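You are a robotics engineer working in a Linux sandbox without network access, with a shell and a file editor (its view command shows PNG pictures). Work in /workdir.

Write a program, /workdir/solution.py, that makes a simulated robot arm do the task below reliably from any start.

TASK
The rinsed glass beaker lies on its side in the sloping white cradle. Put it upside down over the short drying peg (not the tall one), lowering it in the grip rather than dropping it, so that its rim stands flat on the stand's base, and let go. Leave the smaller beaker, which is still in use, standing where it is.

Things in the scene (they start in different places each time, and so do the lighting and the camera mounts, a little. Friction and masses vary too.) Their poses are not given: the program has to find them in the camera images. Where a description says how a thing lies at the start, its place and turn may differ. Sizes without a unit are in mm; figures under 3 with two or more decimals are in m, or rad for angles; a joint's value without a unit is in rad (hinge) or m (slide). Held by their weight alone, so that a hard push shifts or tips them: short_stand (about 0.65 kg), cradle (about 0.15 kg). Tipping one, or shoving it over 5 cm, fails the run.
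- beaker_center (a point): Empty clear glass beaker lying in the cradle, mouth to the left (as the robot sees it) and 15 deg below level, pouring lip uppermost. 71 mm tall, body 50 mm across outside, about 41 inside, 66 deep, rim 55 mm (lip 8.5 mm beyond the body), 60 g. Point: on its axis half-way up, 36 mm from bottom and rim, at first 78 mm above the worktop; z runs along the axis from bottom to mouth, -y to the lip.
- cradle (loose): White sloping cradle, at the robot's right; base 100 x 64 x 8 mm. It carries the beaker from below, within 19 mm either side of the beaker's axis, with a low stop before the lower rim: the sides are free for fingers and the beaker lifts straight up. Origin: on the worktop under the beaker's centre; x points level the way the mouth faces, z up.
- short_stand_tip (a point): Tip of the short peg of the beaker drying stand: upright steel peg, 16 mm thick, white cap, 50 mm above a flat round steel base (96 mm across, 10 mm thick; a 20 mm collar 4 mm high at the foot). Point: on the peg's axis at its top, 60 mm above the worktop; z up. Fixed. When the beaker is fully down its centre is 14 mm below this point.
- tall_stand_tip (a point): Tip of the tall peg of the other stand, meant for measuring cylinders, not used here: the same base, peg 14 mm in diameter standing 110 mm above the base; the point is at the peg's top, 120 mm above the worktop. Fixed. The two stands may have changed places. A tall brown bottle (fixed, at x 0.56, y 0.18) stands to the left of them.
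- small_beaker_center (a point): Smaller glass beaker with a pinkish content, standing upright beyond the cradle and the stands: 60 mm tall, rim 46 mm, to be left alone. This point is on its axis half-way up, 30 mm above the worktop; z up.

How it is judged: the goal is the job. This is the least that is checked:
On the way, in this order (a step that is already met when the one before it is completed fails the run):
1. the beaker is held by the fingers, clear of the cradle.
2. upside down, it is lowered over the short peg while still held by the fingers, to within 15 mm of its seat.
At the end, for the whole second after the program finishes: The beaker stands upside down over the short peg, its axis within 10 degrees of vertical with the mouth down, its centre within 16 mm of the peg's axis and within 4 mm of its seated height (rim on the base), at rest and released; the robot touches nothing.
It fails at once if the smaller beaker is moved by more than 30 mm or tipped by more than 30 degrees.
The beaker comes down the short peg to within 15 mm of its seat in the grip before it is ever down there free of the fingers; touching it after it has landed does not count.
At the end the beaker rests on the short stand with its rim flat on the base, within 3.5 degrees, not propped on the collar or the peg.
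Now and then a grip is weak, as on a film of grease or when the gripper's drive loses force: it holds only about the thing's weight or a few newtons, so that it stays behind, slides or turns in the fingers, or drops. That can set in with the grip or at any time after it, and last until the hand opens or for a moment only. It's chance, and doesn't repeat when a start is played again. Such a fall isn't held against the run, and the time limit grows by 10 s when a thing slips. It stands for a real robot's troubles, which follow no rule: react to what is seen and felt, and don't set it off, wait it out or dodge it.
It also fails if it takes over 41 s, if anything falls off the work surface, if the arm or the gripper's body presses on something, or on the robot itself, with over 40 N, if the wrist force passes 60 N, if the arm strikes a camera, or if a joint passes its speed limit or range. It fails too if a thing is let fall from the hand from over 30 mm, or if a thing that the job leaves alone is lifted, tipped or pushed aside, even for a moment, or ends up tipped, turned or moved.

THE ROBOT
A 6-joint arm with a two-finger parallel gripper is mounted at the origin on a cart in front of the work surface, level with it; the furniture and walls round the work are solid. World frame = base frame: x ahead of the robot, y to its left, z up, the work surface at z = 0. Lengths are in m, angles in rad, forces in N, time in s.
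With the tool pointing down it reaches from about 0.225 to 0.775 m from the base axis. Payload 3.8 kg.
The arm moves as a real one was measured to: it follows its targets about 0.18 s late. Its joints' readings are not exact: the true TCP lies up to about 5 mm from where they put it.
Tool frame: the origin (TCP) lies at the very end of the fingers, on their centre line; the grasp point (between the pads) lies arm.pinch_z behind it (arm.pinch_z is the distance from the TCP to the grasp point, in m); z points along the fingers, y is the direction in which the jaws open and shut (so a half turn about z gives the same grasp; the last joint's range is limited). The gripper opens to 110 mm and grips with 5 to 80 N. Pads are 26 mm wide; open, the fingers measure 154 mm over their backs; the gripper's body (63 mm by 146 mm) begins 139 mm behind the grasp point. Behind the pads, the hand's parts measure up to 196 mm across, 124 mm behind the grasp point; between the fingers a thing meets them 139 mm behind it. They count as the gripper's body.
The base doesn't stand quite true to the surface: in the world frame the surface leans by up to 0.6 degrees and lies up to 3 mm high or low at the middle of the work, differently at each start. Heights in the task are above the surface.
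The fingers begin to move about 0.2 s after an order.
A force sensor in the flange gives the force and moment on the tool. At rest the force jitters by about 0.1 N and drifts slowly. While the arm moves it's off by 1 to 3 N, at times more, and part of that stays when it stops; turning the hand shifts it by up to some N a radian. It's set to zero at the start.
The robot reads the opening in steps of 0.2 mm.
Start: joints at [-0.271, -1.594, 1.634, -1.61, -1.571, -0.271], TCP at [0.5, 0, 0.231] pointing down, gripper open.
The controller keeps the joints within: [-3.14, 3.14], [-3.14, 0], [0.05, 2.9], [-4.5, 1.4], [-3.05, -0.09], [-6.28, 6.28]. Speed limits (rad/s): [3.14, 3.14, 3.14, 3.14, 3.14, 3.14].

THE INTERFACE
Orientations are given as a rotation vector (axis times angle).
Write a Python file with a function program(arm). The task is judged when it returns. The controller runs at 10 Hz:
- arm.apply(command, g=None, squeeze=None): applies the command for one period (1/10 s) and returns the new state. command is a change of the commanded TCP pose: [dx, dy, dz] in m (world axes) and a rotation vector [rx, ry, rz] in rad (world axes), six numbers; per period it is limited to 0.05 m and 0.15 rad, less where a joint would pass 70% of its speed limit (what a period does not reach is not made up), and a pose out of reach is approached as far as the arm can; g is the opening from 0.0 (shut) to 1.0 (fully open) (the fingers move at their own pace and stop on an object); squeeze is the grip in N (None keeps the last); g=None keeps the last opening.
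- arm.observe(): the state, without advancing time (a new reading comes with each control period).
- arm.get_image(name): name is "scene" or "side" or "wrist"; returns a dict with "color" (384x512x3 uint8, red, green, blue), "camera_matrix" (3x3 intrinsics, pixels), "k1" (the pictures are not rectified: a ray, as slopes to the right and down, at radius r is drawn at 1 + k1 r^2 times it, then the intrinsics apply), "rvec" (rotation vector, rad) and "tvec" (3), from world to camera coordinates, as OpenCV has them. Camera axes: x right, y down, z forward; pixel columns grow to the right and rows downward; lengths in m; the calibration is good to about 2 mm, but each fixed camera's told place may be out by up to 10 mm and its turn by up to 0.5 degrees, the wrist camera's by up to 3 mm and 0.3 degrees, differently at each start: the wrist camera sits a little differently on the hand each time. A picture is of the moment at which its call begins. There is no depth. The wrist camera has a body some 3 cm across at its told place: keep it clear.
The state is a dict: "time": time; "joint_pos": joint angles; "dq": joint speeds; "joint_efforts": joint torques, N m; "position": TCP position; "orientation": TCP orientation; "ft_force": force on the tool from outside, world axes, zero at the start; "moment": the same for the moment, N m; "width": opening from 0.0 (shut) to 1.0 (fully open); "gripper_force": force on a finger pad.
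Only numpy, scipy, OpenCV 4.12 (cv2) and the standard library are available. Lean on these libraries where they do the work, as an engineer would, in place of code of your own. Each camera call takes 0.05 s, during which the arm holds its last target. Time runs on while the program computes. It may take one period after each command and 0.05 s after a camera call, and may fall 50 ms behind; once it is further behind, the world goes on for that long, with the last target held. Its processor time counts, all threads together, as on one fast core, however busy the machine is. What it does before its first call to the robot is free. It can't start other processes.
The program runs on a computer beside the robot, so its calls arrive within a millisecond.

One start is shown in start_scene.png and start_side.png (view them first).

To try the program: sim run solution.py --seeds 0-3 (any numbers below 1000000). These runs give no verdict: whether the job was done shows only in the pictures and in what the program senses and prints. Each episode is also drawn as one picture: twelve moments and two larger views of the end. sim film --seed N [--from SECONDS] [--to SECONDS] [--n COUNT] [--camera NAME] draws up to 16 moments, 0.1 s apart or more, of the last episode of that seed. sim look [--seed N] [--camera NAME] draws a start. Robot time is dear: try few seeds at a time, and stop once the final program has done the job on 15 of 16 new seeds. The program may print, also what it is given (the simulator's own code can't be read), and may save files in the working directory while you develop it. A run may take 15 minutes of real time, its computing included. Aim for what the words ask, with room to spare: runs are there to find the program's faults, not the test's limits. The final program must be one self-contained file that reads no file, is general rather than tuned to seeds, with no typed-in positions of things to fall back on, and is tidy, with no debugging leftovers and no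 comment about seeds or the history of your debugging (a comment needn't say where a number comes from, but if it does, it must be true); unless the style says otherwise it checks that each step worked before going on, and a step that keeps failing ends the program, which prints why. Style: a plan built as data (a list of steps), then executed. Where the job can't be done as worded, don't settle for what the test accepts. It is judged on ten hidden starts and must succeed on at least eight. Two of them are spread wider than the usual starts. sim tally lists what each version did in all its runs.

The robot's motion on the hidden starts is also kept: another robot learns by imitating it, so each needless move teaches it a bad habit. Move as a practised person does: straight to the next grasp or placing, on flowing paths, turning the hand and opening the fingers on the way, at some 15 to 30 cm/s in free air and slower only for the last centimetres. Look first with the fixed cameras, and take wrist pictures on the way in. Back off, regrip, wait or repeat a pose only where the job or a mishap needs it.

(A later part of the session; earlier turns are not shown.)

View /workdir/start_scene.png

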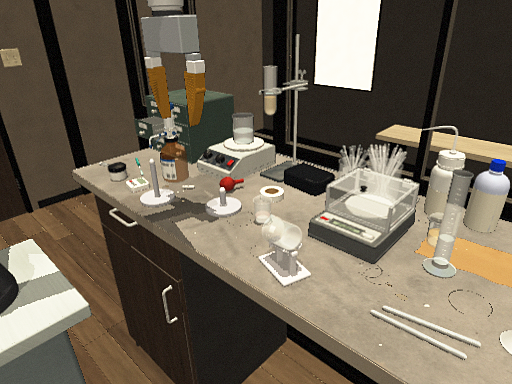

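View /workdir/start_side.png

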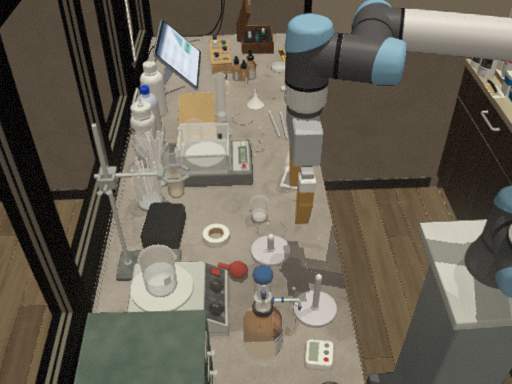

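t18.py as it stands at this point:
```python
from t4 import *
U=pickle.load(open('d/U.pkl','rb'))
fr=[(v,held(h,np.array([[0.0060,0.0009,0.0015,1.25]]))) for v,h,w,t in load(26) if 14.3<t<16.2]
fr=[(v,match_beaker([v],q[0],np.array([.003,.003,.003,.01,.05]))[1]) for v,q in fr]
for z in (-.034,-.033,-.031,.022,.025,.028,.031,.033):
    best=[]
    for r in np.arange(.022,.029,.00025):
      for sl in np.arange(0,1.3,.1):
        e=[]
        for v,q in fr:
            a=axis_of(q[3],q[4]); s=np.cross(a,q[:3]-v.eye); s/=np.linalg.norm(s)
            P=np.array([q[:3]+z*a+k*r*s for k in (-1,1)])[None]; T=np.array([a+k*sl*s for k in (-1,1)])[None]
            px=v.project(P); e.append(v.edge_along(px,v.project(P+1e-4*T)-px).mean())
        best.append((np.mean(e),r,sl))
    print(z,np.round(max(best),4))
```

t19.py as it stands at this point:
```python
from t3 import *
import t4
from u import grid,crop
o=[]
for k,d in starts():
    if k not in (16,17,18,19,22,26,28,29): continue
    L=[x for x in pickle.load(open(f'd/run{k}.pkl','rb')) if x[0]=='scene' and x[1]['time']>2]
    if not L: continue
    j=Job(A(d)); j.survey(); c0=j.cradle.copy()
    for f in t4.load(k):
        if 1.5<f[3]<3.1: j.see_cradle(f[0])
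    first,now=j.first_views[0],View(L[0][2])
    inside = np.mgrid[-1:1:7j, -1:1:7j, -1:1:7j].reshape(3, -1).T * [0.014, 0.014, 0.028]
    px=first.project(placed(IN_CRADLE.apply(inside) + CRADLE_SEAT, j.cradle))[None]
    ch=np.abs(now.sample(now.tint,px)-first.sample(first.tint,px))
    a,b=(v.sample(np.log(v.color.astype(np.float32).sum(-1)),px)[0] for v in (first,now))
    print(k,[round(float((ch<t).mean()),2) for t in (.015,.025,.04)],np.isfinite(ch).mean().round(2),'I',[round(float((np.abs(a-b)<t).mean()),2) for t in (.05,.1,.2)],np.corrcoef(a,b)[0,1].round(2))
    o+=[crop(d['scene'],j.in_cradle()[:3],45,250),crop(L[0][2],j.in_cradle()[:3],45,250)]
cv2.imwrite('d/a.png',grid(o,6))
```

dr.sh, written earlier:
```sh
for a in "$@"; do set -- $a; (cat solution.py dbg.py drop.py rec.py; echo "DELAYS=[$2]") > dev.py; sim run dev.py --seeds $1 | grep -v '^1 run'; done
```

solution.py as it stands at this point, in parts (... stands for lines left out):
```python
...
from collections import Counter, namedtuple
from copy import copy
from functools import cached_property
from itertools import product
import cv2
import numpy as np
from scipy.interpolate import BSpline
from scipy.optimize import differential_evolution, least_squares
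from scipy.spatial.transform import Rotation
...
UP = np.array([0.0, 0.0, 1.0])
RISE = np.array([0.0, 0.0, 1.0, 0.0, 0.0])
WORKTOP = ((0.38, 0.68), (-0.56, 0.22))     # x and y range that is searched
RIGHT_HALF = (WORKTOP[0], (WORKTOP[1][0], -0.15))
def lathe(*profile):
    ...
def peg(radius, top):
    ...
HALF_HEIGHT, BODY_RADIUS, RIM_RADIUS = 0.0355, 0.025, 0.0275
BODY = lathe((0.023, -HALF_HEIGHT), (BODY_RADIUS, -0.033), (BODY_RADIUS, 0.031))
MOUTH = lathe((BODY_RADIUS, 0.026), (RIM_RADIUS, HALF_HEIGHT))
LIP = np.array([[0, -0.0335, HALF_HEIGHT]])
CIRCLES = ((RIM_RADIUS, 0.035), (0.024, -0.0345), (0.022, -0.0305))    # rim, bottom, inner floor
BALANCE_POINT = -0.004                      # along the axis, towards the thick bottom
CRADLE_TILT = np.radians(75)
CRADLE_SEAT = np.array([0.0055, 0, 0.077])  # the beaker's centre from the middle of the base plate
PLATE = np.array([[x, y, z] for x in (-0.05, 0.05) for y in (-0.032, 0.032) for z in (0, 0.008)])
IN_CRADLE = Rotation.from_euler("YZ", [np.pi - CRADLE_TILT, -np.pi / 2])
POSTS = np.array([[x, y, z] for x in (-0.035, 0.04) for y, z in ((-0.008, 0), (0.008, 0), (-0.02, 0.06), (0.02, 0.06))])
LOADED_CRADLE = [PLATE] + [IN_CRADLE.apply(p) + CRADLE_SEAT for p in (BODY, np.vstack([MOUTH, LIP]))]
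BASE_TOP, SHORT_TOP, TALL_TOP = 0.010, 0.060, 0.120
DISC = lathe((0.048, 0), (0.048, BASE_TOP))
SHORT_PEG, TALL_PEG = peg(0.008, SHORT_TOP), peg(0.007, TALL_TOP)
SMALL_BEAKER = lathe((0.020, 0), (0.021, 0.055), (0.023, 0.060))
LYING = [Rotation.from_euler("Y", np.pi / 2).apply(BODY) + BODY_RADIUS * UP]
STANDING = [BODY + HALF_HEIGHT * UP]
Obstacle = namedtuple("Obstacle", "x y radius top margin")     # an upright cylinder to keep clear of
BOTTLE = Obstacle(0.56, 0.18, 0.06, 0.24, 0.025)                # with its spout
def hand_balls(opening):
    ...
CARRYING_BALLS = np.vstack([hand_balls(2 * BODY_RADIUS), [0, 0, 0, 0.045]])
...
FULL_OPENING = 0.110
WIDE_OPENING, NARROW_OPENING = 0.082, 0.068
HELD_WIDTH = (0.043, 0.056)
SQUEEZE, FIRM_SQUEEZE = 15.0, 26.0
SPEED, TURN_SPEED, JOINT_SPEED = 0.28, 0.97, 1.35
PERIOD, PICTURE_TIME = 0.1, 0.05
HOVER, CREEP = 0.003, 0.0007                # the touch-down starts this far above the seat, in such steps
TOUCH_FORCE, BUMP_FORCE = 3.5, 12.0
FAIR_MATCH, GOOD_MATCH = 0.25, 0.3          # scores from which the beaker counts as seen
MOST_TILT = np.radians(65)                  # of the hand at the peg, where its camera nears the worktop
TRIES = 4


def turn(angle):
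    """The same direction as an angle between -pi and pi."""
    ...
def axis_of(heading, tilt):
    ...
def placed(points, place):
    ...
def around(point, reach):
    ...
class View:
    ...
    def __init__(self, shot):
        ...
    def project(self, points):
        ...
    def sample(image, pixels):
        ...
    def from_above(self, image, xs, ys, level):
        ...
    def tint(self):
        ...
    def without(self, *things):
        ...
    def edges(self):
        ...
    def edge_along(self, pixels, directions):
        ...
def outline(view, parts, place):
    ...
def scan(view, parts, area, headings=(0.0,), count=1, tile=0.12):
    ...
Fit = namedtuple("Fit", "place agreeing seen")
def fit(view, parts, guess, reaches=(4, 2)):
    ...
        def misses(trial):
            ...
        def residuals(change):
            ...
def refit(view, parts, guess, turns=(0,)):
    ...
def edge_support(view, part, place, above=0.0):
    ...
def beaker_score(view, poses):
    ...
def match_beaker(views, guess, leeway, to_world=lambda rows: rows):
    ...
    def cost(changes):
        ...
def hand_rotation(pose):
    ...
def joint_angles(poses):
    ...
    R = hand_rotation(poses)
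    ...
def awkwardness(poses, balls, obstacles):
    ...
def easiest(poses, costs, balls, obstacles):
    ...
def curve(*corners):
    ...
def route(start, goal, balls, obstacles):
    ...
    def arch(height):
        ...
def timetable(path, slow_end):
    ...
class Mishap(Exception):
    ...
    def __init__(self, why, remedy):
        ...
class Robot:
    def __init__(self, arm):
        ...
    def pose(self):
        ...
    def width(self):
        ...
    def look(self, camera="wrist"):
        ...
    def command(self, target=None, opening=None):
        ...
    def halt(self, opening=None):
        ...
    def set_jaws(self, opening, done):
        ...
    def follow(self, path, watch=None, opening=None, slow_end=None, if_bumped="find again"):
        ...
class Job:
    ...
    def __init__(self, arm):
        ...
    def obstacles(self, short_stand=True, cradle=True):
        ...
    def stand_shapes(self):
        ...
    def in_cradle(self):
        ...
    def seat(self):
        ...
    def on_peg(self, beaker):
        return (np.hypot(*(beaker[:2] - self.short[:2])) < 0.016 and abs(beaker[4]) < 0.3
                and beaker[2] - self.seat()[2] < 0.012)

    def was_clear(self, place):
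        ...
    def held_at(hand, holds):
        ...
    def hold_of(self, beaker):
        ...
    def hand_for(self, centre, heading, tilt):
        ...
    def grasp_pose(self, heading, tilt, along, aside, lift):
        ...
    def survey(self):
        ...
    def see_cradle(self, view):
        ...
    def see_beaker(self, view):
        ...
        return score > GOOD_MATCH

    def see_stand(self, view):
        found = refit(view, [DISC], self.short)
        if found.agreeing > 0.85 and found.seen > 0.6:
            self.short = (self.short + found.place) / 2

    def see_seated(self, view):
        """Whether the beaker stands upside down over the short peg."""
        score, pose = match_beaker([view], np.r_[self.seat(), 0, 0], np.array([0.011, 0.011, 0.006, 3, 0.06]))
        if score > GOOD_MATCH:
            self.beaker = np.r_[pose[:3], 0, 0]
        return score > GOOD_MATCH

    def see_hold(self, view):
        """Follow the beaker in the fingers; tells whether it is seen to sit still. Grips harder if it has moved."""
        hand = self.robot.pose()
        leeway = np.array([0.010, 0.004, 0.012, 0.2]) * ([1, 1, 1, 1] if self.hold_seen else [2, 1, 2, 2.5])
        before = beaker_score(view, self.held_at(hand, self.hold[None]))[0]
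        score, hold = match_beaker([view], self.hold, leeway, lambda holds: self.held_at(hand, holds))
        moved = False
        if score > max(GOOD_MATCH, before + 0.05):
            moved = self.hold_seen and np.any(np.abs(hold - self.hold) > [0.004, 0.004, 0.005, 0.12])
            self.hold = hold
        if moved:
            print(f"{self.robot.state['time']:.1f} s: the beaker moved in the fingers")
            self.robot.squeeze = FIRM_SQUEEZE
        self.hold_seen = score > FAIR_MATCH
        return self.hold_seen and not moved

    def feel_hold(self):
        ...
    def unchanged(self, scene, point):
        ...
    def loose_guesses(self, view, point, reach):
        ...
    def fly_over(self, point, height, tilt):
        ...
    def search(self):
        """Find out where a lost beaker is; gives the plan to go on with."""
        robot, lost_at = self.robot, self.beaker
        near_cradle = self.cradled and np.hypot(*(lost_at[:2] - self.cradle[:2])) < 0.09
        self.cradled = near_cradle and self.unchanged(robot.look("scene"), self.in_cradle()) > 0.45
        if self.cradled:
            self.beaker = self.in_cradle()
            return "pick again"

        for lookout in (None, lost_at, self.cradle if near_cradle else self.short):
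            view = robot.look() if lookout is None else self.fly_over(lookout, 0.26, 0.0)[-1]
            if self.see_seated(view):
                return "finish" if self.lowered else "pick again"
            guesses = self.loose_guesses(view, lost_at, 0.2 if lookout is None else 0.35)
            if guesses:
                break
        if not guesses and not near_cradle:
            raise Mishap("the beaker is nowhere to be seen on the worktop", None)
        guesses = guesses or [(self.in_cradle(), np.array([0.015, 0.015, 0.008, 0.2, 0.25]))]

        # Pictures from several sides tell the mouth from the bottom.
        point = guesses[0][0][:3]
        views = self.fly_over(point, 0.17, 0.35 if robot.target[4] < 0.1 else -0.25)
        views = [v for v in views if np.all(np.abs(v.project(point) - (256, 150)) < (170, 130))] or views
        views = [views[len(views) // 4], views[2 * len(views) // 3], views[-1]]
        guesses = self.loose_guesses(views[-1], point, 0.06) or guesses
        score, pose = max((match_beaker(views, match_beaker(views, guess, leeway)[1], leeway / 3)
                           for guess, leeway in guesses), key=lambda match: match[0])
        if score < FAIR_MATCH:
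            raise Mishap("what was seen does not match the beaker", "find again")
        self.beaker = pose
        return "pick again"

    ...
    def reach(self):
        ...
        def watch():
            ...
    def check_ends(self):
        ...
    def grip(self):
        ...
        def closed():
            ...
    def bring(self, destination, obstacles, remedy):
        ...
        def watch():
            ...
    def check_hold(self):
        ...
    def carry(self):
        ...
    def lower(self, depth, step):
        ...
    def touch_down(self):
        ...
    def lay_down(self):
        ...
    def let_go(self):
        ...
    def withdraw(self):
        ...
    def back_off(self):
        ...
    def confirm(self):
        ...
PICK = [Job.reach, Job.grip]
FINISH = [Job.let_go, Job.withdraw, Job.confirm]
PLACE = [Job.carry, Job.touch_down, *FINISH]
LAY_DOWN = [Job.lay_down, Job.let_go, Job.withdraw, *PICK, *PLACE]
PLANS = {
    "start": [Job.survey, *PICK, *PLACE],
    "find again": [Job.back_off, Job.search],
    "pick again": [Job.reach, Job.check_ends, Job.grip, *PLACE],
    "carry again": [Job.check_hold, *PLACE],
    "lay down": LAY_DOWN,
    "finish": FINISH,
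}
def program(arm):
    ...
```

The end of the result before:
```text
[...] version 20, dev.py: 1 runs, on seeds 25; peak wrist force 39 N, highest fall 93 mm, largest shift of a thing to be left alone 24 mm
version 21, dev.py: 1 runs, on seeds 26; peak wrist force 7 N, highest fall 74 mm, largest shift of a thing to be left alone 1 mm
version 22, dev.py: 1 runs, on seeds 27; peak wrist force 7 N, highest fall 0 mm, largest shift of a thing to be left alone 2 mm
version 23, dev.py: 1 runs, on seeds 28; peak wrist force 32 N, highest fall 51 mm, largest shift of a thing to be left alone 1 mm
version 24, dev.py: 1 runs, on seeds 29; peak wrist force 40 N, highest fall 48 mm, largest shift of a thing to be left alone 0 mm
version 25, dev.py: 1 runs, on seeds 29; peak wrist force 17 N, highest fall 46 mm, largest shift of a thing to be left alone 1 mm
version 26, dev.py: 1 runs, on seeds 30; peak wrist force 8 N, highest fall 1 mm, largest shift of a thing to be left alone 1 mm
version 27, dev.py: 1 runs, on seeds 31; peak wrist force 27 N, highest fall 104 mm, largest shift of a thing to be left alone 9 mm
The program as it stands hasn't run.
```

```bash
cd /workdir && cat t17.py; cat rec.py; head -40 d/run32.txt | cut -c1-260; grep -l "search" d/run*.txt
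```

```text
from t4 import *
for k,t0,t1,q in ((17,12,14,[0.4498,-0.3667,0.0232,1.1531,1.6302]),(19,8.3,9.8,[0.4256,-0.3793,0.0349,0,3.1416]),(19,16,18,[0.4533,-0.2,0.026,1.2,1.6]),(26,8.5,12.9,[0.577,-0.1112,0.0263,4.329,1.6163]),(5,14,16,[0.4421,-0.4157,0.0222,4.4776,1.5863])):
    q=np.array(q); out=[]
    for v,h,w,t in load(k):
        if t0<t<t1:
            s,p=match_beaker([v],q,np.array([.008,.008,.001,.1,.02])); q=p if s>.3 else q
            f,_=match_beaker([v],np.r_[q[:3],q[3]+np.pi,np.pi-q[4]],np.array([.008,.008,.004,.1,.1])); out.append(f'{s:.2f}/{f:.2f}')
    print(k,' '.join(out))

import pickle as _pk, glob as _gl
class _Rec:
    def __init__(s,a): s.a=a; s.log=[]; s.pinch_z=a.pinch_z
    def observe(s): return s.a.observe()
    def apply(s,c,g=None,squeeze=None):
        st=s.a.apply(c,g,squeeze); s.log.append(('cmd',st,(c,g))); return st
    def get_image(s,n):
        st=s.a.observe(); im=s.a.get_image(n); s.log.append((n,st,im)); return im
_prog=program
def program(arm):
    r=_Rec(arm)
    try: _prog(r)
    finally:
        k=len(_gl.glob('/workdir/d/run*.pkl')); _pk.dump(r.log if len(r.log)<220 else r.log[:4]+[x for i,x in enumerate(r.log[4:]) if x[0]=='cmd' or i%3==0],open(f'/workdir/d/run{k}.pkl','wb')); print('log',k)
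0.10 survey 0.433 (array([ 0.4842, -0.0013,  0.0009]), array([ 0.5119, -0.1271]), array([ 0.4947, -0.336 ,  0.0004,  1.3945]), array([ 0.5915, -0.2375, -0.0001, -0.0018]))
1.32 see_cradle 0.020 (False, array([ 0.4947, -0.336 ,  0.0004,  1.3945]))
1.47 see_cradle 0.040 (False, array([ 0.4947, -0.336 ,  0.0004,  1.3945]))
1.62 see_cradle 0.032 (False, array([ 0.4947, -0.336 ,  0.0004,  1.3945]))
1.77 see_cradle 0.031 (True, array([ 0.493 , -0.3311,  0.001 ,  1.3727]))
1.92 see_cradle 0.020 (True, array([ 0.493 , -0.3306,  0.0006,  1.3751]))
2.07 see_cradle 0.016 (True, array([ 0.4927, -0.3306,  0.0018,  1.3742]))
2.22 see_cradle 0.020 (True, array([ 0.4926, -0.3303,  0.0018,  1.3778]))
2.37 see_cradle 0.020 (True, array([ 0.4921, -0.3305,  0.0026,  1.3845]))
2.52 see_cradle 0.040 (True, array([ 0.4917, -0.3305,  0.0026,  1.3928]))
2.67 see_cradle 0.024 (True, array([ 0.4916, -0.3305,  0.0025,  1.3938]))
3.12 reach 0.402 (array([ 0.4918, -0.3289,  0.0805,  1.3938,  0.6981]), [])
3.52 see_hold 0.056 (array([-0.0022, -0.0027,  0.0077,  0.6245]), 0.37, 0.0478, 15.0, array([-2.5, -1.1,  0.7]))
3.67 see_hold 0.056 (array([-0.0022, -0.0027,  0.0077,  0.6245]), 0.4, 0.0478, 15.0, array([-1.9, -1.4, -1.3]))
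3.67 see_stand 0.020 [ 0.4842 -0.0013  0.0009]
3.82 see_hold 0.060 (array([-0.0022, -0.0027,  0.0077,  0.6245]), 0.4, 0.0478, 15.0, array([-2.5, -1.6, -2.5]))
3.82 see_stand 0.024 [ 0.4842 -0.0013  0.0009]
3.97 see_hold 0.048 (array([-0.0022, -0.0027,  0.0077,  0.6245]), 0.4, 0.0478, 15.0, array([-3.4, -2.6, -3.3]))
3.97 see_stand 0.024 [ 0.4842 -0.0013  0.0009]
4.12 see_hold 0.056 (array([-0.0022, -0.0027,  0.0077,  0.6245]), 0.4, 0.0478, 15.0, array([-3.1, -4. , -1.8]))
4.12 see_stand 0.024 [ 0.4842 -0.0013  0.0009]
4.27 see_hold 0.032 (array([-0.0022, -0.0027,  0.0077,  0.6245]), 0.47, 0.0478, 15.0, array([-2.8, -3.3, -0.5]))
4.27 see_stand 0.016 [0.485  0.001  0.0009]
4.42 see_hold 0.032 (array([-0.0022, -0.0027,  0.0077,  0.6245]), 0.5, 0.0478, 15.0, array([-2.5, -4.3,  0.2]))
4.42 see_stand 0.016 [0.4852 0.0023 0.0009]
4.57 see_hold 0.052 (array([-0.0032, -0.0026,  0.0061,  0.6106]), 0.51, 0.0478, 15.0, array([-1.5, -2.2, -1. ]))
4.57 see_stand 0.028 [0.4852 0.0023 0.0009]
4.72 see_hold 0.052 (array([-0.0025, -0.0024,  0.0093,  0.5837]), 0.44, 0.0509, 0.0, array([-1.5, -1.9,  0.2]))
4.72 see_stand 0.024 [0.4852 0.0023 0.0009]
4.87 see_hold 0.060 (array([-0.0025, -0.0024,  0.0093,  0.5837]), 0.15, 0.0526, 0.0, array([-2.1, -1.7, -0.1]))
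4.87 see_stand 0.024 [0.4852 0.0023 0.0009]
5.02 see_hold 0.060 (array([-0.0025, -0.0024,  0.0093,  0.5837]), 0.19, 0.0438, 0.0, array([-2.7, -1.2, -0.8]))
5.02 see_stand 0.028 [0.4851 0.003  0.0011]
5.57 see_seated 0.048 (np.False_, 0.09, array([ 0.0073, -0.0018,  0.0024, -1.617 ,  0.0129]))
5.62 unchanged 0.008 0.0
5.62 unchanged 0.004 0.01
5.62 loose_guesses 0.128 [array([ 0.425 , -0.1099,  0.028 ,  2.3562,  1.5708]), array([ 0.425 , -0.1009,  0.0375,  0.    ,  0.    ])]
6.57 unchanged 0.012 0.01
6.57 unchanged 0.008 0.01
6.57 loose_guesses 0.048 [array([ 0.425 , -0.1099,  0.028 ,  2.3562,  1.5708]), array([ 0.422 , -0.1069,  0.0375,  0.    ,  0.    ])]
d/run16.txt
d/run17.txt
d/run18.txt
d/run19.txt
d/run25.txt
d/run26.txt
d/run28.txt
d/run29.txt
d/run31.txt
d/run32.txt
```

```bash
cd /workdir && cat t4.py; cat > t18.py <<'E'
from t4 import *
for k,t0,t1,q in ((32,5.6,7.2,[0.425,-0.11,0.028,2.3562,1.5708]),(17,0,0,[0.4498,-0.3667,0.0232,1.1531,1.6302]),(26,0,0,[0.577,-0.1112,0.0263,4.329,1.6163]),(16,0,0,None)):
    txt=[l for l in open(f'd/run{k}.txt') if ' search ' in l or 'loose_guesses' in l]
    print(k,*[l[:170].strip() for l in txt],sep='\n  ')
    if q is None: continue
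    ts=[float(l.split()[0]) for l in txt if 'loose_guesses' in l]
    vs=[v for v,h,w,t in load(k) if ts[-2]<t<ts[-1]+.05]
    print(len(vs))
    vs=[v for v in vs if np.all(np.abs(v.project(np.array(q[:3])) - (256, 150)) < (170, 130))]
    if not vs: continue
    vs=[vs[len(vs)//4],vs[2*len(vs)//3],vs[-1]]
    for z,lz in ((.028,.009),(.0265,.003)):
        for flip in (0,np.pi):
            g=np.array([q[0],q[1],z,q[3]+flip,np.pi/2]); lw=np.array([.014,.014,lz,.2,.2 if lz>.005 else .06])
            s,p=match_beaker(vs,match_beaker(vs,g,lw)[1],lw/3)
            print(lz,round(flip),round(s,3),p.round(4))
E
python t18.py
```

```text
import pickle,time
from solution import *
import solution as S
np.set_printoptions(precision=4,suppress=True,linewidth=200)
class A:
    pinch_z=.0189
    def __init__(s,d): s.d=d
    def observe(s): return s.d
def load(k):
    L=pickle.load(open(f'd/run{k}.pkl','rb')); out=[]
    for n,st,im in L:
        if n=='wrist':
            r=Robot(A(st)); out.append((View(im),r.pose(),r.width,st['time']))
    return out
held=lambda h,u: Job.held_at(h,u)
if __name__=='__main__':
  F={k:[f for f in load(k) if f[2]<.055] for k in range(4)}
  U={}
  for k in F:
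    fr=F[k][2::2]
    r=differential_evolution(lambda u:-np.mean([beaker_score(v,held(h,u.T)) for v,h,*_ in fr],0),[(-.006,.004),(-.004,.004),(.002,.02),(.55,.68)],vectorized=True,updating='deferred',polish=False,maxiter=50,tol=0,rng=0)
    U[k]=r.x; print(k,r.x,r.fun)
  pickle.dump(U,open('d/U.pkl','wb'))
  # circle calibration
  base=S.CIRCLES
  for c in range(3):
    rs=base[c][0]+np.arange(-2,2.1,.5)*1e-3; zs=base[c][1]+np.arange(-2,2.1,.5)*1e-3
    M=np.zeros((9,9))
    for i,r in enumerate(rs):
      for j,z in enumerate(zs):
        S.CIRCLES=((r,z),)
        M[i,j]=np.mean([beaker_score(v,held(h,U[k][None]))[0] for k in F for v,h,*_ in F[k][2::2]])
    print(base[c]); print(M.round(2))
  S.CIRCLES=base
  for k,c in ((0,[0.5027,-0.416,-0.002,1.325]),(1,[0.4944,-0.275,0.001,1.12]),(2,[0.5266,-0.342,0.002,1.545]),(3,[0.485,-0.413,0,1.197])):
    al=[f for f in load(k) if f[2]>.07 and f[3]<4][-7:]
    c=np.array(c); g=np.r_[placed(CRADLE_SEAT,c),c[3],CRADLE_TILT]
    r=differential_evolution(lambda u:-np.mean([beaker_score(v,g+u.T) for v,*_ in al],0),[(-.008,.008)]*3+[(-.06,.06)]*2,vectorized=True,updating='deferred',polish=False,maxiter=60,tol=0,rng=0)
    print(k,g,r.x,r.fun,[round(float(beaker_score(v,(g+r.x)[None])[0]),2) for v,*_ in al])
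32
  5.62 loose_guesses 0.128 [array([ 0.425 , -0.1099,  0.028 ,  2.3562,  1.5708]), array([ 0.425 , -0.1009,  0.0375,  0.    ,  0.    ])]
  6.57 loose_guesses 0.048 [array([ 0.425 , -0.1099,  0.028 ,  2.3562,  1.5708]), array([ 0.422 , -0.1069,  0.0375,  0.    ,  0.    ])]
  6.57 search 0.853 ('pick again', array([ 0.422 , -0.1144,  0.0345,  5.5086,  1.5946]), [(0.3, array([ 0.4208, -0.1199,  0.0281,  2.3669,  1.6225])), (0.33, array([ 0.422
6
0.009 0 0.305 [ 0.4208 -0.1199  0.028   2.3659  1.6223]
0.009 3 0.332 [ 0.4219 -0.1144  0.0345  5.5086  1.5943]
0.003 0 0.304 [ 0.4209 -0.1199  0.0285  2.3658  1.6261]
0.003 3 0.312 [ 0.4214 -0.115   0.0304  5.5341  1.5893]
17
  5.49 loose_guesses 0.156 [array([ 0.437 , -0.356 ,  0.028 ,  1.0472,  1.5708]), array([ 0.446 , -0.35  ,  0.0375,  0.    ,  0.    ])]
  6.47 loose_guesses 0.020 [array([ 0.452 , -0.365 ,  0.028 ,  1.309 ,  1.5708]), array([ 0.455 , -0.362 ,  0.0375,  0.    ,  0.    ])]
  6.47 search 1.055 ('pick again', array([ 0.4516, -0.3675,  0.0219,  1.1418,  1.6107]), [(0.33, array([ 0.4516, -0.3675,  0.0219,  1.1418,  1.6107])), (0.2, array([ 0.4539
  9.64 loose_guesses 0.180 [array([ 0.452 , -0.368 ,  0.028 ,  1.309 ,  1.5708]), array([ 0.452 , -0.38  ,  0.0375,  0.    ,  0.    ])]
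  11.40 loose_guesses 0.032 [array([ 0.452 , -0.365 ,  0.028 ,  1.0472,  1.5708]), array([ 0.449 , -0.368 ,  0.0375,  0.    ,  0.    ])]
  11.40 search 1.034 ('pick again', array([ 0.4498, -0.3667,  0.0232,  1.1531,  1.6302]), [(0.37, array([ 0.4498, -0.3667,  0.0232,  1.1531,  1.6302])), (0.24, array([ 0.45
12
0.009 0 0.38 [ 0.4499 -0.3664  0.0234  1.155   1.6311]
0.009 3 0.253 [ 0.4515 -0.3618  0.0282  4.2972  1.4862]
0.003 0 0.374 [ 0.4499 -0.3665  0.024   1.1488  1.6285]
0.003 3 0.243 [ 0.4508 -0.3637  0.0259  4.2777  1.5855]
26
  5.92 loose_guesses 0.180 [array([ 0.617 , -0.1302,  0.028 ,  1.0472,  1.5708]), array([ 0.623 , -0.1242,  0.0375,  0.    ,  0.    ])]
  7.36 loose_guesses 0.036 [array([ 0.569 , -0.1062,  0.028 ,  1.309 ,  1.5708]), array([ 0.575 , -0.1002,  0.0375,  0.    ,  0.    ])]
  7.36 search 1.008 ('pick again', array([ 0.577 , -0.1112,  0.0263,  4.329 ,  1.6163]), [(0.22, array([ 0.5759, -0.1139,  0.0347,  1.2137,  1.6907])), (0.26, array([ 0.577
9
0.009 0 0.297 [ 0.5771 -0.1109  0.0281  4.3357  1.5929]
0.009 3 0.256 [ 0.573  -0.1106  0.0252  7.4924  1.5348]
0.003 0 0.297 [ 0.5773 -0.111   0.0281  4.343   1.5958]
0.003 3 0.255 [ 0.5751 -0.1119  0.0298  7.4479  1.5755]
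16
  4.97 search 0.013 ('pick again', array([ 0.4511, -0.3853,  0.08  ,  1.1154,  1.309 ]), [])
```

```bash
cd /workdir && cp solution.py v3.py && python - <<'E'
s=open('solution.py').read()
s=s.replace("np.array([0.011, 0.011, 0.006, 3, 0.06])","np.array([0.018, 0.018, 0.006, 3, 0.06])")
s=s.replace("self.short[:2])) < 0.016 and abs","self.short[:2])) < 0.024 and abs")
open('solution.py','w').write(s)
E
cat > t19.py <<'E'
from t4 import *
import re,glob
# seated score on the last frame of good runs, the frames of the off-centre fall, and bare stands
for k in list(range(6,16))+[21,22,23,24,27,30,31]:
    try: txt=open(f'd/run{k}.txt').read()
    except: continue
    m=re.findall(r'see_stand \S+ \[([^\]]*)\]',txt)
    if not m: continue
    st=np.array(m[-1].split(),float)[:3]; seat=st+(BASE_TOP+HALF_HEIGHT)*UP
    F=load(k); out=[]
    for v,h,w,t in ([F[0],F[-1]] if k!=30 else F[-8:]):
        r=[]
        for l in (.011,.018):
            s,p=match_beaker([v],np.r_[seat,0,0],np.array([l,l,.006,3,.06])); r.append(f'{s:.2f}@{np.hypot(*(p-np.r_[seat,0,0])[:2])*1000:.0f}')
        out.append(f't{t:.1f} '+'/'.join(r))
    print(k,' | '.join(out))
E
python t19.py
```

```text
6 t0.1 0.13@10/0.21@16 | t8.8 0.05@14/0.09@20
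7 t0.1 0.03@8/0.10@18 | t6.0 0.14@10/0.16@19
8 t0.1 0.15@13/0.15@16 | t7.9 0.48@1/0.48@1
9 t0.1 0.13@3/0.21@18 | t8.2 0.56@3/0.56@3
10 t0.1 0.15@7/0.19@19 | t7.4 0.57@2/0.57@2
11 t0.1 0.17@11/0.21@23 | t7.8 0.43@1/0.46@1
12 t0.1 0.16@15/0.23@15 | t8.1 0.52@1/0.52@0
13 t0.1 0.11@11/0.14@23 | t8.0 0.56@0/0.56@0
14 t0.1 0.14@14/0.22@21 | t8.6 0.52@1/0.52@1
15 t0.1 0.21@15/0.25@16 | t8.7 0.56@0/0.55@3
21 t0.1 0.10@14/0.16@18 | t9.9 0.57@4/0.56@4
22 t0.1 0.18@10/0.16@22 | t16.2 0.00@1/0.00@1
23 t0.1 0.08@10/0.22@22 | t7.9 0.51@0/0.51@0
24 t0.1 0.18@3/0.21@18 | t8.1 0.55@7/0.57@3
27 t0.1 0.10@10/0.17@20 | t7.8 0.56@0/0.56@0
30 t7.2 0.28@15/0.58@21 | t7.4 0.24@15/0.57@22 | t7.5 0.26@15/0.46@22 | t7.7 0.29@15/0.49@22 | t7.8 0.24@7/0.53@22 | t8.0 0.27@15/0.55@22 | t8.3 0.30@15/0.61@21 | t8.4 0.31@15/0.60@21
31 t0.1 0.16@13/0.18@18 | t11.3 0.51@1/0.50@0
```

```bash
cd /workdir && grep -E "see_stand|survey|see_seated|see_hold" d/run30.txt | cut -c1-150 | tail -32; cat > t20.py <<'E'
from t4 import *
import re
txt=open('d/run30.txt').read()
st=np.array(re.findall(r'see_stand \S+ \[([^\]]*)\]',txt)[-1].split(),float)[:3]; seat=st+(BASE_TOP+HALF_HEIGHT)*UP
v=load(30)[-1][0]
s,p=match_beaker([v],np.r_[seat,0,0],np.array([.025,.025,.006,3,.06])); print(s,p,seat)
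f=refit(v,[DISC],np.r_[st,0]); print(f)
im=cv2.resize(v.color[...,::-1].copy(),None,fx=2,fy=2)
for q in v.project(DISC+st): cv2.circle(im,tuple((q*2).astype(int)),1,(0,0,255),-1)
for q in v.project(BODY+p[:3]): cv2.circle(im,tuple((q*2).astype(int)),1,(0,255,0),-1)
cv2.imwrite('d/a.png',im)
E
python t20.py
```

View /workdir/d/a.png

```text
3.58 see_hold 0.052 (array([-0.0026, -0.0002,  0.0069,  0.6082]), 0.39, 0.0477, 15.0, array([-5.9,  1.9,  4.3]))
3.73 see_hold 0.056 (array([-0.0026, -0.0002,  0.0069,  0.6082]), 0.4, 0.0477, 15.0, array([-5. ,  1.9,  1.5]))
3.73 see_stand 0.016 [ 0.5554 -0.1708  0.0009]
3.88 see_hold 0.052 (array([-0.0026, -0.0002,  0.0069,  0.6082]), 0.44, 0.0477, 15.0, array([-5.3,  1.3,  0. ]))
3.88 see_stand 0.016 [ 0.555  -0.1708  0.0005]
4.03 see_hold 0.044 (array([-0.0026, -0.0002,  0.0069,  0.6082]), 0.45, 0.0477, 15.0, array([-5.9, -0.7, -1.6]))
4.03 see_stand 0.016 [ 0.5549 -0.1707  0.0005]
4.18 see_hold 0.048 (array([-0.0026, -0.0002,  0.0069,  0.6082]), 0.42, 0.0477, 15.0, array([-4.9, -1.2,  1.3]))
4.18 see_stand 0.020 [ 0.555  -0.1707  0.0001]
4.33 see_hold 0.035 (array([-0.0026, -0.0002,  0.0069,  0.6082]), 0.42, 0.0477, 15.0, array([-6.1, -0.6,  1.9]))
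4.33 see_stand 0.008 [ 0.5551 -0.1711 -0.0003]
4.48 see_hold 0.036 (array([-0.0026, -0.0002,  0.0069,  0.6082]), 0.56, 0.0477, 15.0, array([-6.9, -0.8, -0.2]))
4.48 see_stand 0.008 [ 0.5552 -0.1714 -0.0005]
4.63 see_hold 0.056 (array([-0.0026, -0.0002,  0.0069,  0.6082]), 0.49, 0.0477, 15.0, array([-7. , -0.2, -0.5]))
4.63 see_stand 0.016 [ 0.5552 -0.1718 -0.0002]
4.78 see_hold 0.036 (array([-0.0031, -0.0002,  0.007 ,  0.5852]), 0.5, 0.0477, 15.0, array([-6.3, -0.9,  0.3]))
4.78 see_stand 0.008 [ 0.5552 -0.1721  0.0004]
4.93 see_hold 0.048 (array([-0.0031, -0.0002,  0.007 ,  0.5852]), 0.43, 0.0477, 15.0, array([-6. , -0.9,  0. ]))
4.93 see_stand 0.016 [ 0.5553 -0.1721  0.0014]
5.08 see_hold 0.034 (array([-0.0031, -0.0002,  0.007 ,  0.5852]), 0.49, 0.0477, 15.0, array([-6.6, -1.4, -0.4]))
5.08 see_stand 0.008 [ 0.5554 -0.1717  0.0024]
5.23 see_hold 0.036 (array([-0.0031, -0.0002,  0.007 ,  0.5852]), 0.48, 0.0477, 15.0, array([-6.2, -1.6, -0. ]))
5.23 see_stand 0.012 [ 0.5555 -0.1713  0.0029]
5.38 see_hold 0.036 (array([-0.0031, -0.0002,  0.007 ,  0.5852]), 0.47, 0.0477, 15.0, array([-5.5,  0.2,  0.4]))
5.38 see_stand 0.008 [ 0.5557 -0.1708  0.0032]
5.53 see_hold 0.036 (array([-0.0053, -0.    ,  0.0027,  0.5374]), 0.43, 0.0509, 0.0, array([-4.8,  0.6, -0.6]))
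5.53 see_stand 0.008 [ 0.5557 -0.1705  0.0031]
5.68 see_hold 0.036 (array([0.0034, 0.0035, 0.0001, 0.3835]), 0.32, 0.0436, 0.0, array([-5.2, -0.2, -0.8]))
5.68 see_stand 0.008 [ 0.5556 -0.1704  0.0028]
6.88 see_seated 0.062 (np.False_, 0.3, array([-0.0109,  0.011 , -0.0059, -0.5091, -0.028 ]))
7.98 see_seated 0.056 (np.False_, 0.26, array([-0.0109,  0.011 , -0.0049, -1.4903,  0.0307]))
8.42 see_seated 0.031 (np.False_, 0.29, array([-0.0108,  0.0108, -0.0046,  2.1489, -0.0511]))
0.5993440383633664 [ 0.5436 -0.1535  0.0434  0.6066  0.0464] [ 0.5556 -0.1704  0.0483]
Fit(place=array([ 0.5522, -0.1643,  0.0049,  0.0098]), agreeing=np.float64(0.99), seen=np.float64(1.0))
```

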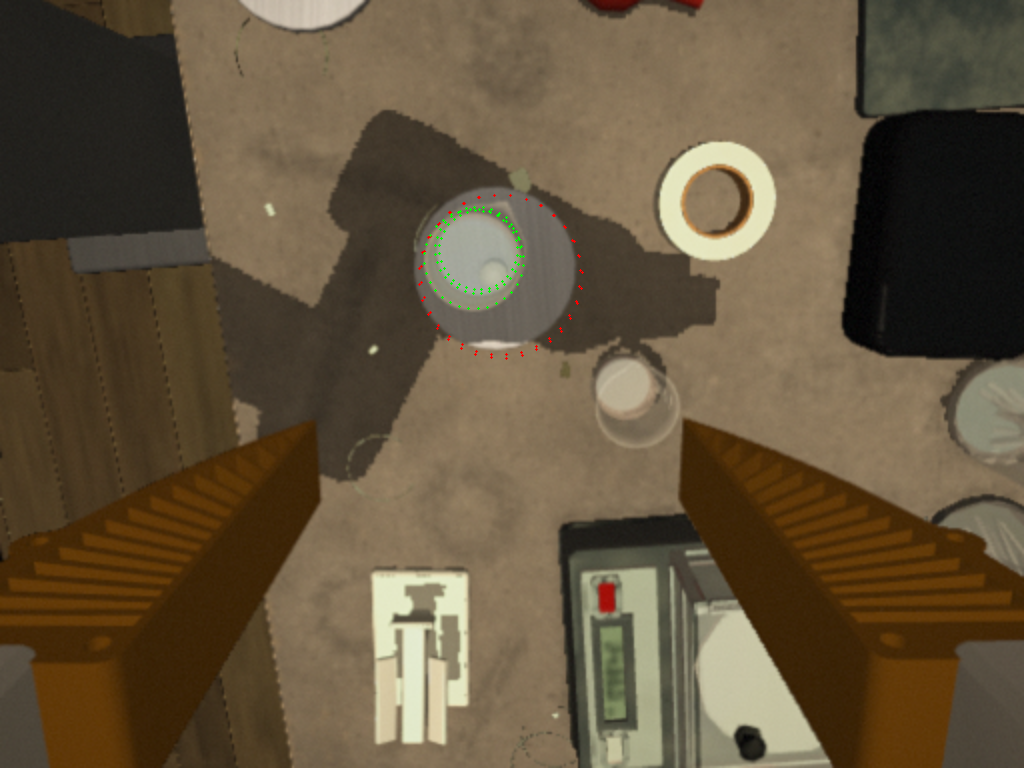

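```bash
cd /workdir && python - <<'E'
s=open('solution.py').read()
s=s.replace("FAIR_MATCH, GOOD_MATCH = 0.25, 0.3          # scores from which the beaker counts as seen",
"FAIR_MATCH, GOOD_MATCH, SURE_MATCH = 0.25, 0.3, 0.34    # scores from which the beaker counts as seen")
old=s[s.index("    def see_seated"):s.index("    def see_hold")]
new='''    def see_seated(self, view):
        """Whether the beaker stands upside down over the short peg."""
        score, pose = match_beaker([view], np.r_[self.seat(), 0, 0], np.array([0.018, 0.018, 0.006, 3, 0.06]))
        if score > SURE_MATCH:
            self.beaker = np.r_[pose[:3], 0, 0]
        return score > SURE_MATCH

'''
s=s.replace(old,new)
s=s.replace("""0.26, 0.0)[-1]
            if self.see_seated(view):""","""0.26, 0.0)[-1]
            self.see_stand(view)
            if self.see_seated(view):""")
open('solution.py','w').write(s)
E
diff v3.py solution.py; bash dr.sh "29 -0.17"
```

```text
88c88
< FAIR_MATCH, GOOD_MATCH = 0.25, 0.3          # scores from which the beaker counts as seen
---
> FAIR_MATCH, GOOD_MATCH, SURE_MATCH = 0.25, 0.3, 0.34    # scores from which the beaker counts as seen
525c525
<         return (np.hypot(*(beaker[:2] - self.short[:2])) < 0.016 and abs(beaker[4]) < 0.3
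---
>         return (np.hypot(*(beaker[:2] - self.short[:2])) < 0.024 and abs(beaker[4]) < 0.3
627,628c627,628
<         score, pose = match_beaker([view], np.r_[self.seat(), 0, 0], np.array([0.011, 0.011, 0.006, 3, 0.06]))
<         if score > GOOD_MATCH:
---
>         score, pose = match_beaker([view], np.r_[self.seat(), 0, 0], np.array([0.018, 0.018, 0.006, 3, 0.06]))
>         if score > SURE_MATCH:
630c630
<         return score > GOOD_MATCH
---
>         return score > SURE_MATCH
706a707
>             self.see_stand(view)
seed 29: ran (13.74 s, 0.19 s of it while the program computed)
  peaks (forces smoothed over 0.04 s; joint_speed as a share of its limit): {'wrist_N': 39.34, 'joint_speed': 0.48}
  printed:
    5.9 s, step 'carry': the beaker has shifted in the fingers
    6.0 s, step 'check_hold': the beaker slipped out of the fingers
    6.5 s, step 'back_off': the hand met something
    the beaker stands upside down over the short peg
    0.10 survey 0.458 (([ 0.5562, -0.1704,  0.0017]), ([0.4607, 0.0249]), ([ 0.4888, -0.3991,  0.0001,  1.4856]), ([ 0.6267, -0.2391,  0.    , -0.0017]))
    3.24 reach 0.327 (([ 0.4817, -0.4039,  0.0819,  1.4966,  0.6981]), [])
    7.24 see_seated 0.072 (np.True_, 0.56, ([-0.0128,  0.0044,  0.0003,  1.9723, -0.0225]))
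    7.24 search 0.105 ('pick again', ([ 0.5426, -0.1662,  0.0493,  0.    ,  0.    ]), [])
    8.54 reach 0.319 (([ 0.5424, -0.1661,  0.0504,  1.4958, -0.6109]), [0.5, 0.54, 0.57, 0.5, 0.53])
    8.54 check_ends 0.000 []
    10.59 carry 0.766 [ 0.5552 -0.1694  0.0543  1.4958 -0.6127]
    11.49 lower 0.025 (np.True_, ([ 0.0002, -0.0002, -0.0011]), ([-1.6, -1.8, -1.9, -0.1,  4.1,  6.8]))
    12.39 see_seated 0.052 (np.True_, 0.52, ([ 0.0004, -0.0003,  0.0005,  0.0089, -0.0003]))
    log 33
seed 29 drawn, picture: /workdir/pics/film_43_29.png
```

```bash
cd /workdir && python - <<'E'
from t4 import *
L=pickle.load(open('d/run33.pkl','rb'))
for n,st,x in L:
    if n=='cmd' and 5.2<st['time']<7.3:
        print(round(st['time'],2),st['position'],round(st['width']*110,1),round(st['gripper_force'],1),st['ft_force'].round(1),np.array(x[0][:3]),x[1])
E
sim film --seed 29 --from 5.5 --to 7.0 --n 16 --camera side
```

```text
5.29 [ 0.5401 -0.2229  0.1468] 47.7 15.0 [-7.4 -1.7 -1.7] [ 0.0081  0.0238 -0.0096] 0.0
5.44 [ 0.5481 -0.2001  0.1384] 47.7 15.0 [-5.1  0.7 -0.2] [ 0.0036  0.0105 -0.0281] 0.48
5.59 [ 0.5532 -0.1859  0.1172] 50.9 0.0 [-5.  -0.1 -0.2] [ 0.0001  0.0005 -0.0237] 0.0
5.74 [ 0.5545 -0.1817  0.0942] 43.6 0.0 [-4.9 -0.7 -0.4] [ 0.0001 -0.003  -0.0192] 0.0
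5.89 [ 0.557  -0.1853  0.0818] 5.3 28.4 [-1.8 -2.  42.2] [-0.0002  0.0019  0.0263] 0.0
6.04 [ 0.5554 -0.1829  0.0881] 0.5 0.6 [-5.8 -0.7  1.3] [ 0.0023 -0.0035 -0.0124] 0.7454545454545455
6.14 [ 0.5561 -0.184   0.0864] 0.5 4.6 [-6.7 -0.4  7.6] [0. 0. 0.] 0.6181818181818183
6.24 [ 0.5574 -0.1855  0.0849] 26.2 6.3 [-1.  -4.3 11.5] [0. 0. 0.] 0.6181818181818183
6.34 [ 0.5579 -0.1861  0.0845] 60.1 8.6 [-3.1 -3.1 16.7] [0. 0. 0.] 0.6181818181818183
6.44 [ 0.558  -0.1863  0.0847] 66.9 8.1 [-1.2 -2.8 15.1] [0.0001 0.001  0.0046] 0.6181818181818183
6.54 [ 0.5579 -0.1856  0.0859] 67.9 4.4 [-2.5 -2.5  8. ] [ 0.001  -0.002  -0.0017] 0.6181818181818183
6.64 [ 0.5581 -0.186   0.0861] 68.0 4.0 [-3.1 -2.3  6.8] [0. 0. 0.] 0.6181818181818183
6.74 [ 0.5583 -0.1864  0.0861] 68.0 3.7 [-3.4 -2.1  6.3] [0.0001 0.001  0.0046] 0.6181818181818183
6.84 [ 0.5581 -0.1857  0.0882] 68.0 0.6 [-4.8 -1.4 -0.6] [0.0002 0.0025 0.0113] 0.6181818181818183
6.94 [ 0.5579 -0.1839  0.0952] 68.0 0.0 [-5.3 -1.  -2.2] [0.0003 0.004  0.0182] 0.6181818181818183
7.04 [ 0.5583 -0.181   0.1087] 68.0 0.0 [-5.  -1.  -1.9] [0.0004 0.005  0.0231] 0.6181818181818183
7.14 [ 0.559  -0.1771  0.1273] 68.0 0.0 [-5.  -1.4 -1. ] [0.0002 0.0031 0.0145] 0.6181818181818183
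7.24 [ 0.5594 -0.1735  0.1441] 68.0 0.0 [-5.5 -0.6 -0.1] [0.0001 0.0007 0.0034] 0.6181818181818183
picture: /workdir/pics/part_1_29.png
```

```bash
cd /workdir && awk 'length>120' solution.py; python -m pyflakes solution.py 2>/dev/null; sim run solution.py --seeds 100-103
```

```text
seed 100: ran (9.37 s, 0.17 s of it while the program computed)
  peaks (forces smoothed over 0.04 s; joint_speed as a share of its limit): {'wrist_N': 7.96, 'joint_speed': 0.46}
  printed:
    the beaker stands upside down over the short peg
seed 101: ran (8.94 s, 0.09 s of it while the program computed)
  peaks (forces smoothed over 0.04 s; joint_speed as a share of its limit): {'wrist_N': 5.06, 'joint_speed': 0.49}
  printed:
    the beaker stands upside down over the short peg
seed 102: ran (9.03 s, 0.13 s of it while the program computed)
  peaks (forces smoothed over 0.04 s; joint_speed as a share of its limit): {'wrist_N': 12.51, 'joint_speed': 0.42}
  printed:
    the beaker stands upside down over the short peg
seed 103: ran (8.96 s, 0.21 s of it while the program computed)
  peaks (forces smoothed over 0.04 s; joint_speed as a share of its limit): {'wrist_N': 11.67, 'joint_speed': 0.38}
  printed:
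    the beaker stands upside down over the short peg
seed 100 drawn, picture: /workdir/pics/film_47_100.png
seed 101 drawn, picture: /workdir/pics/film_47_101.png
seed 102 drawn, picture: /workdir/pics/film_47_102.png
seed 103 drawn, picture: /workdir/pics/film_47_103.png
4 run
```

View /workdir/pics/film_47_100.png

View /workdir/pics/film_47_102.png

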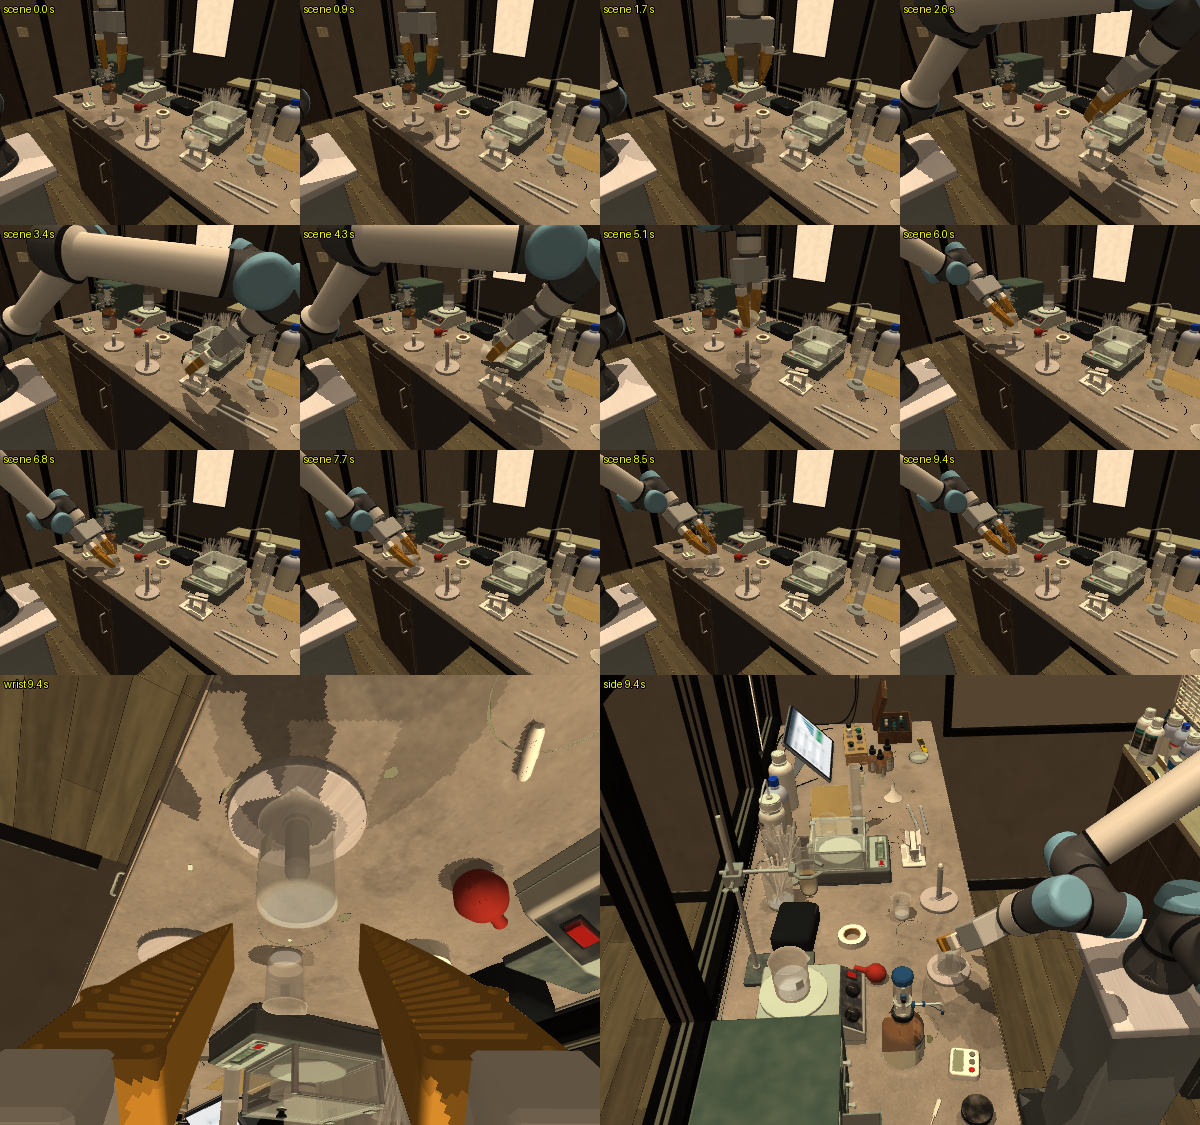

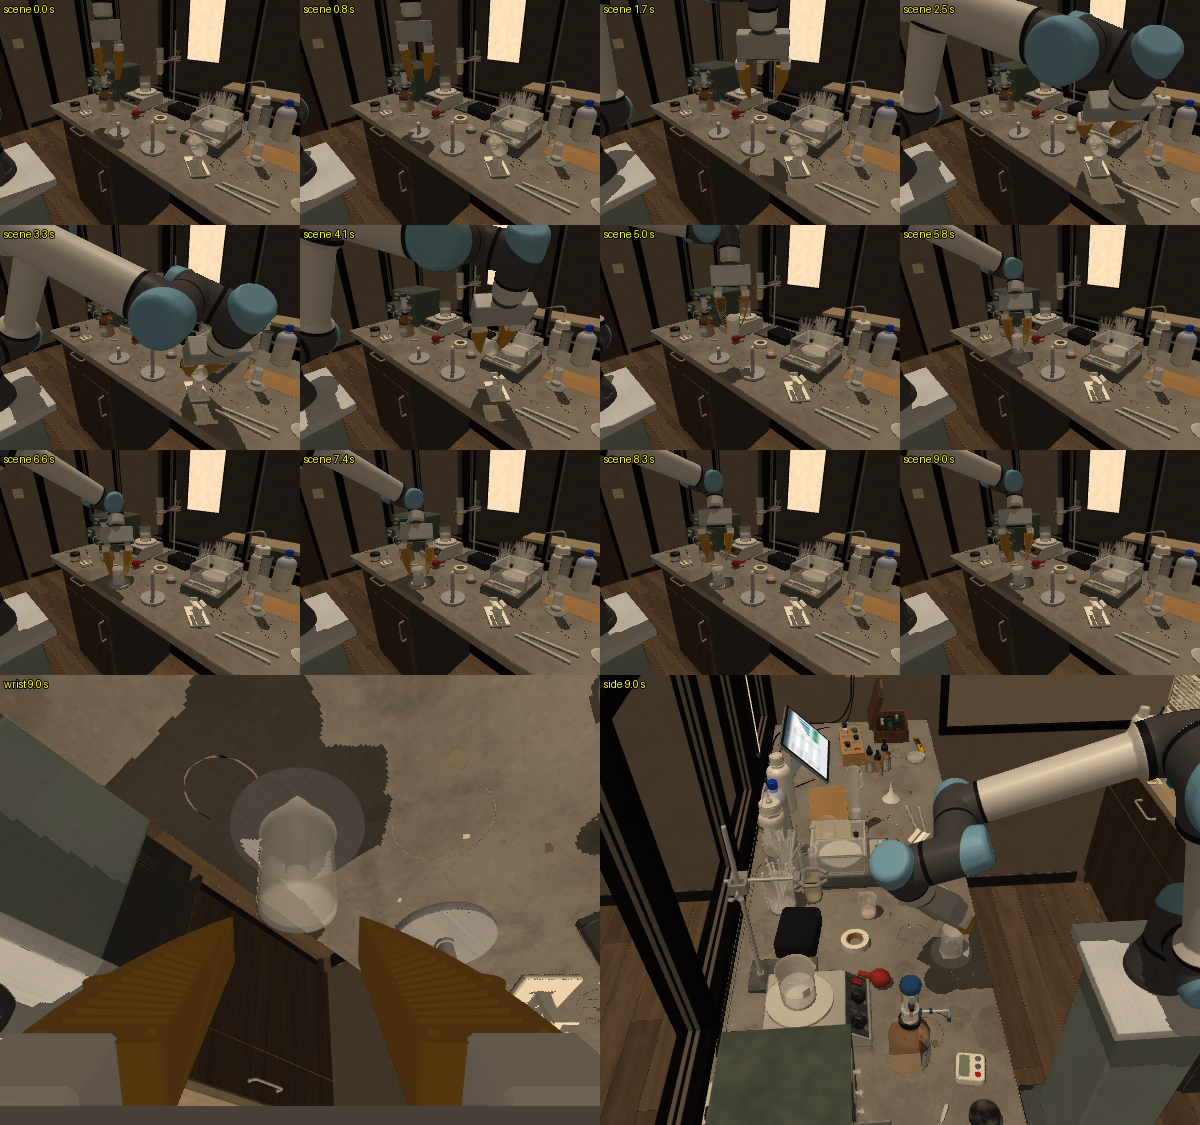

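```bash
cd /workdir && sim run solution.py --seeds 104-107 | grep -v drawn; sim run solution.py --seeds 108-111 | grep -v drawn
```

```text
seed 104: ran (9.46 s, 0.26 s of it while the program computed)
  peaks (forces smoothed over 0.04 s; joint_speed as a share of its limit): {'wrist_N': 5.61, 'joint_speed': 0.43}
  printed:
    the beaker stands upside down over the short peg
seed 105: ran (10.25 s, 0.1 s of it while the program computed)
  peaks (forces smoothed over 0.04 s; joint_speed as a share of its limit): {'wrist_N': 3.98, 'joint_speed': 0.47}
  printed:
    3.5 s: the beaker moved in the fingers
    the beaker stands upside down over the short peg
seed 106: ran (9.22 s, 0.12 s of it while the program computed)
  peaks (forces smoothed over 0.04 s; joint_speed as a share of its limit): {'wrist_N': 5.47, 'joint_speed': 0.48}
  printed:
    the beaker stands upside down over the short peg
seed 107: ran (8.67 s, 0.17 s of it while the program computed)
  peaks (forces smoothed over 0.04 s; joint_speed as a share of its limit): {'wrist_N': 5.7, 'joint_speed': 0.48}
  printed:
    4.0 s: the beaker moved in the fingers
    4.3 s: the beaker moved in the fingers
    4.6 s: the beaker moved in the fingers
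    4.8 s, step 'carry': the beaker has shifted in the fingers
    5.6 s: the beaker moved in the fingers
    5.7 s, step 'carry': the beaker has shifted in the fingers
    6.0 s: the beaker moved in the fingers
    6.2 s, step 'carry': the beaker has shifted in the fingers
    7.2 s: the beaker moved in the fingers
    7.4 s, step 'carry': the beaker has shifted in the fingers
    giving up at step 'carry'
4 run
seed 108: ran (9.48 s, 0.18 s of it while the program computed)
  peaks (forces smoothed over 0.04 s; joint_speed as a share of its limit): {'wrist_N': 9.49, 'joint_speed': 0.46}
  printed:
    the beaker stands upside down over the short peg
seed 109: ran (9.07 s, 0.12 s of it while the program computed)
  peaks (forces smoothed over 0.04 s; joint_speed as a share of its limit): {'wrist_N': 9.91, 'joint_speed': 0.48}
  printed:
    the beaker stands upside down over the short peg
seed 110: ran (9.44 s, 0.29 s of it while the program computed)
  peaks (forces smoothed over 0.04 s; joint_speed as a share of its limit): {'wrist_N': 8.81, 'joint_speed': 0.47}
  printed:
    the beaker stands upside down over the short peg
seed 111: ran (9.13 s, 0.23 s of it while the program computed)
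  peaks (forces smoothed over 0.04 s; joint_speed as a share of its limit): {'wrist_N': 8.0, 'joint_speed': 0.47}
  printed:
    the beaker stands upside down over the short peg
4 run
```

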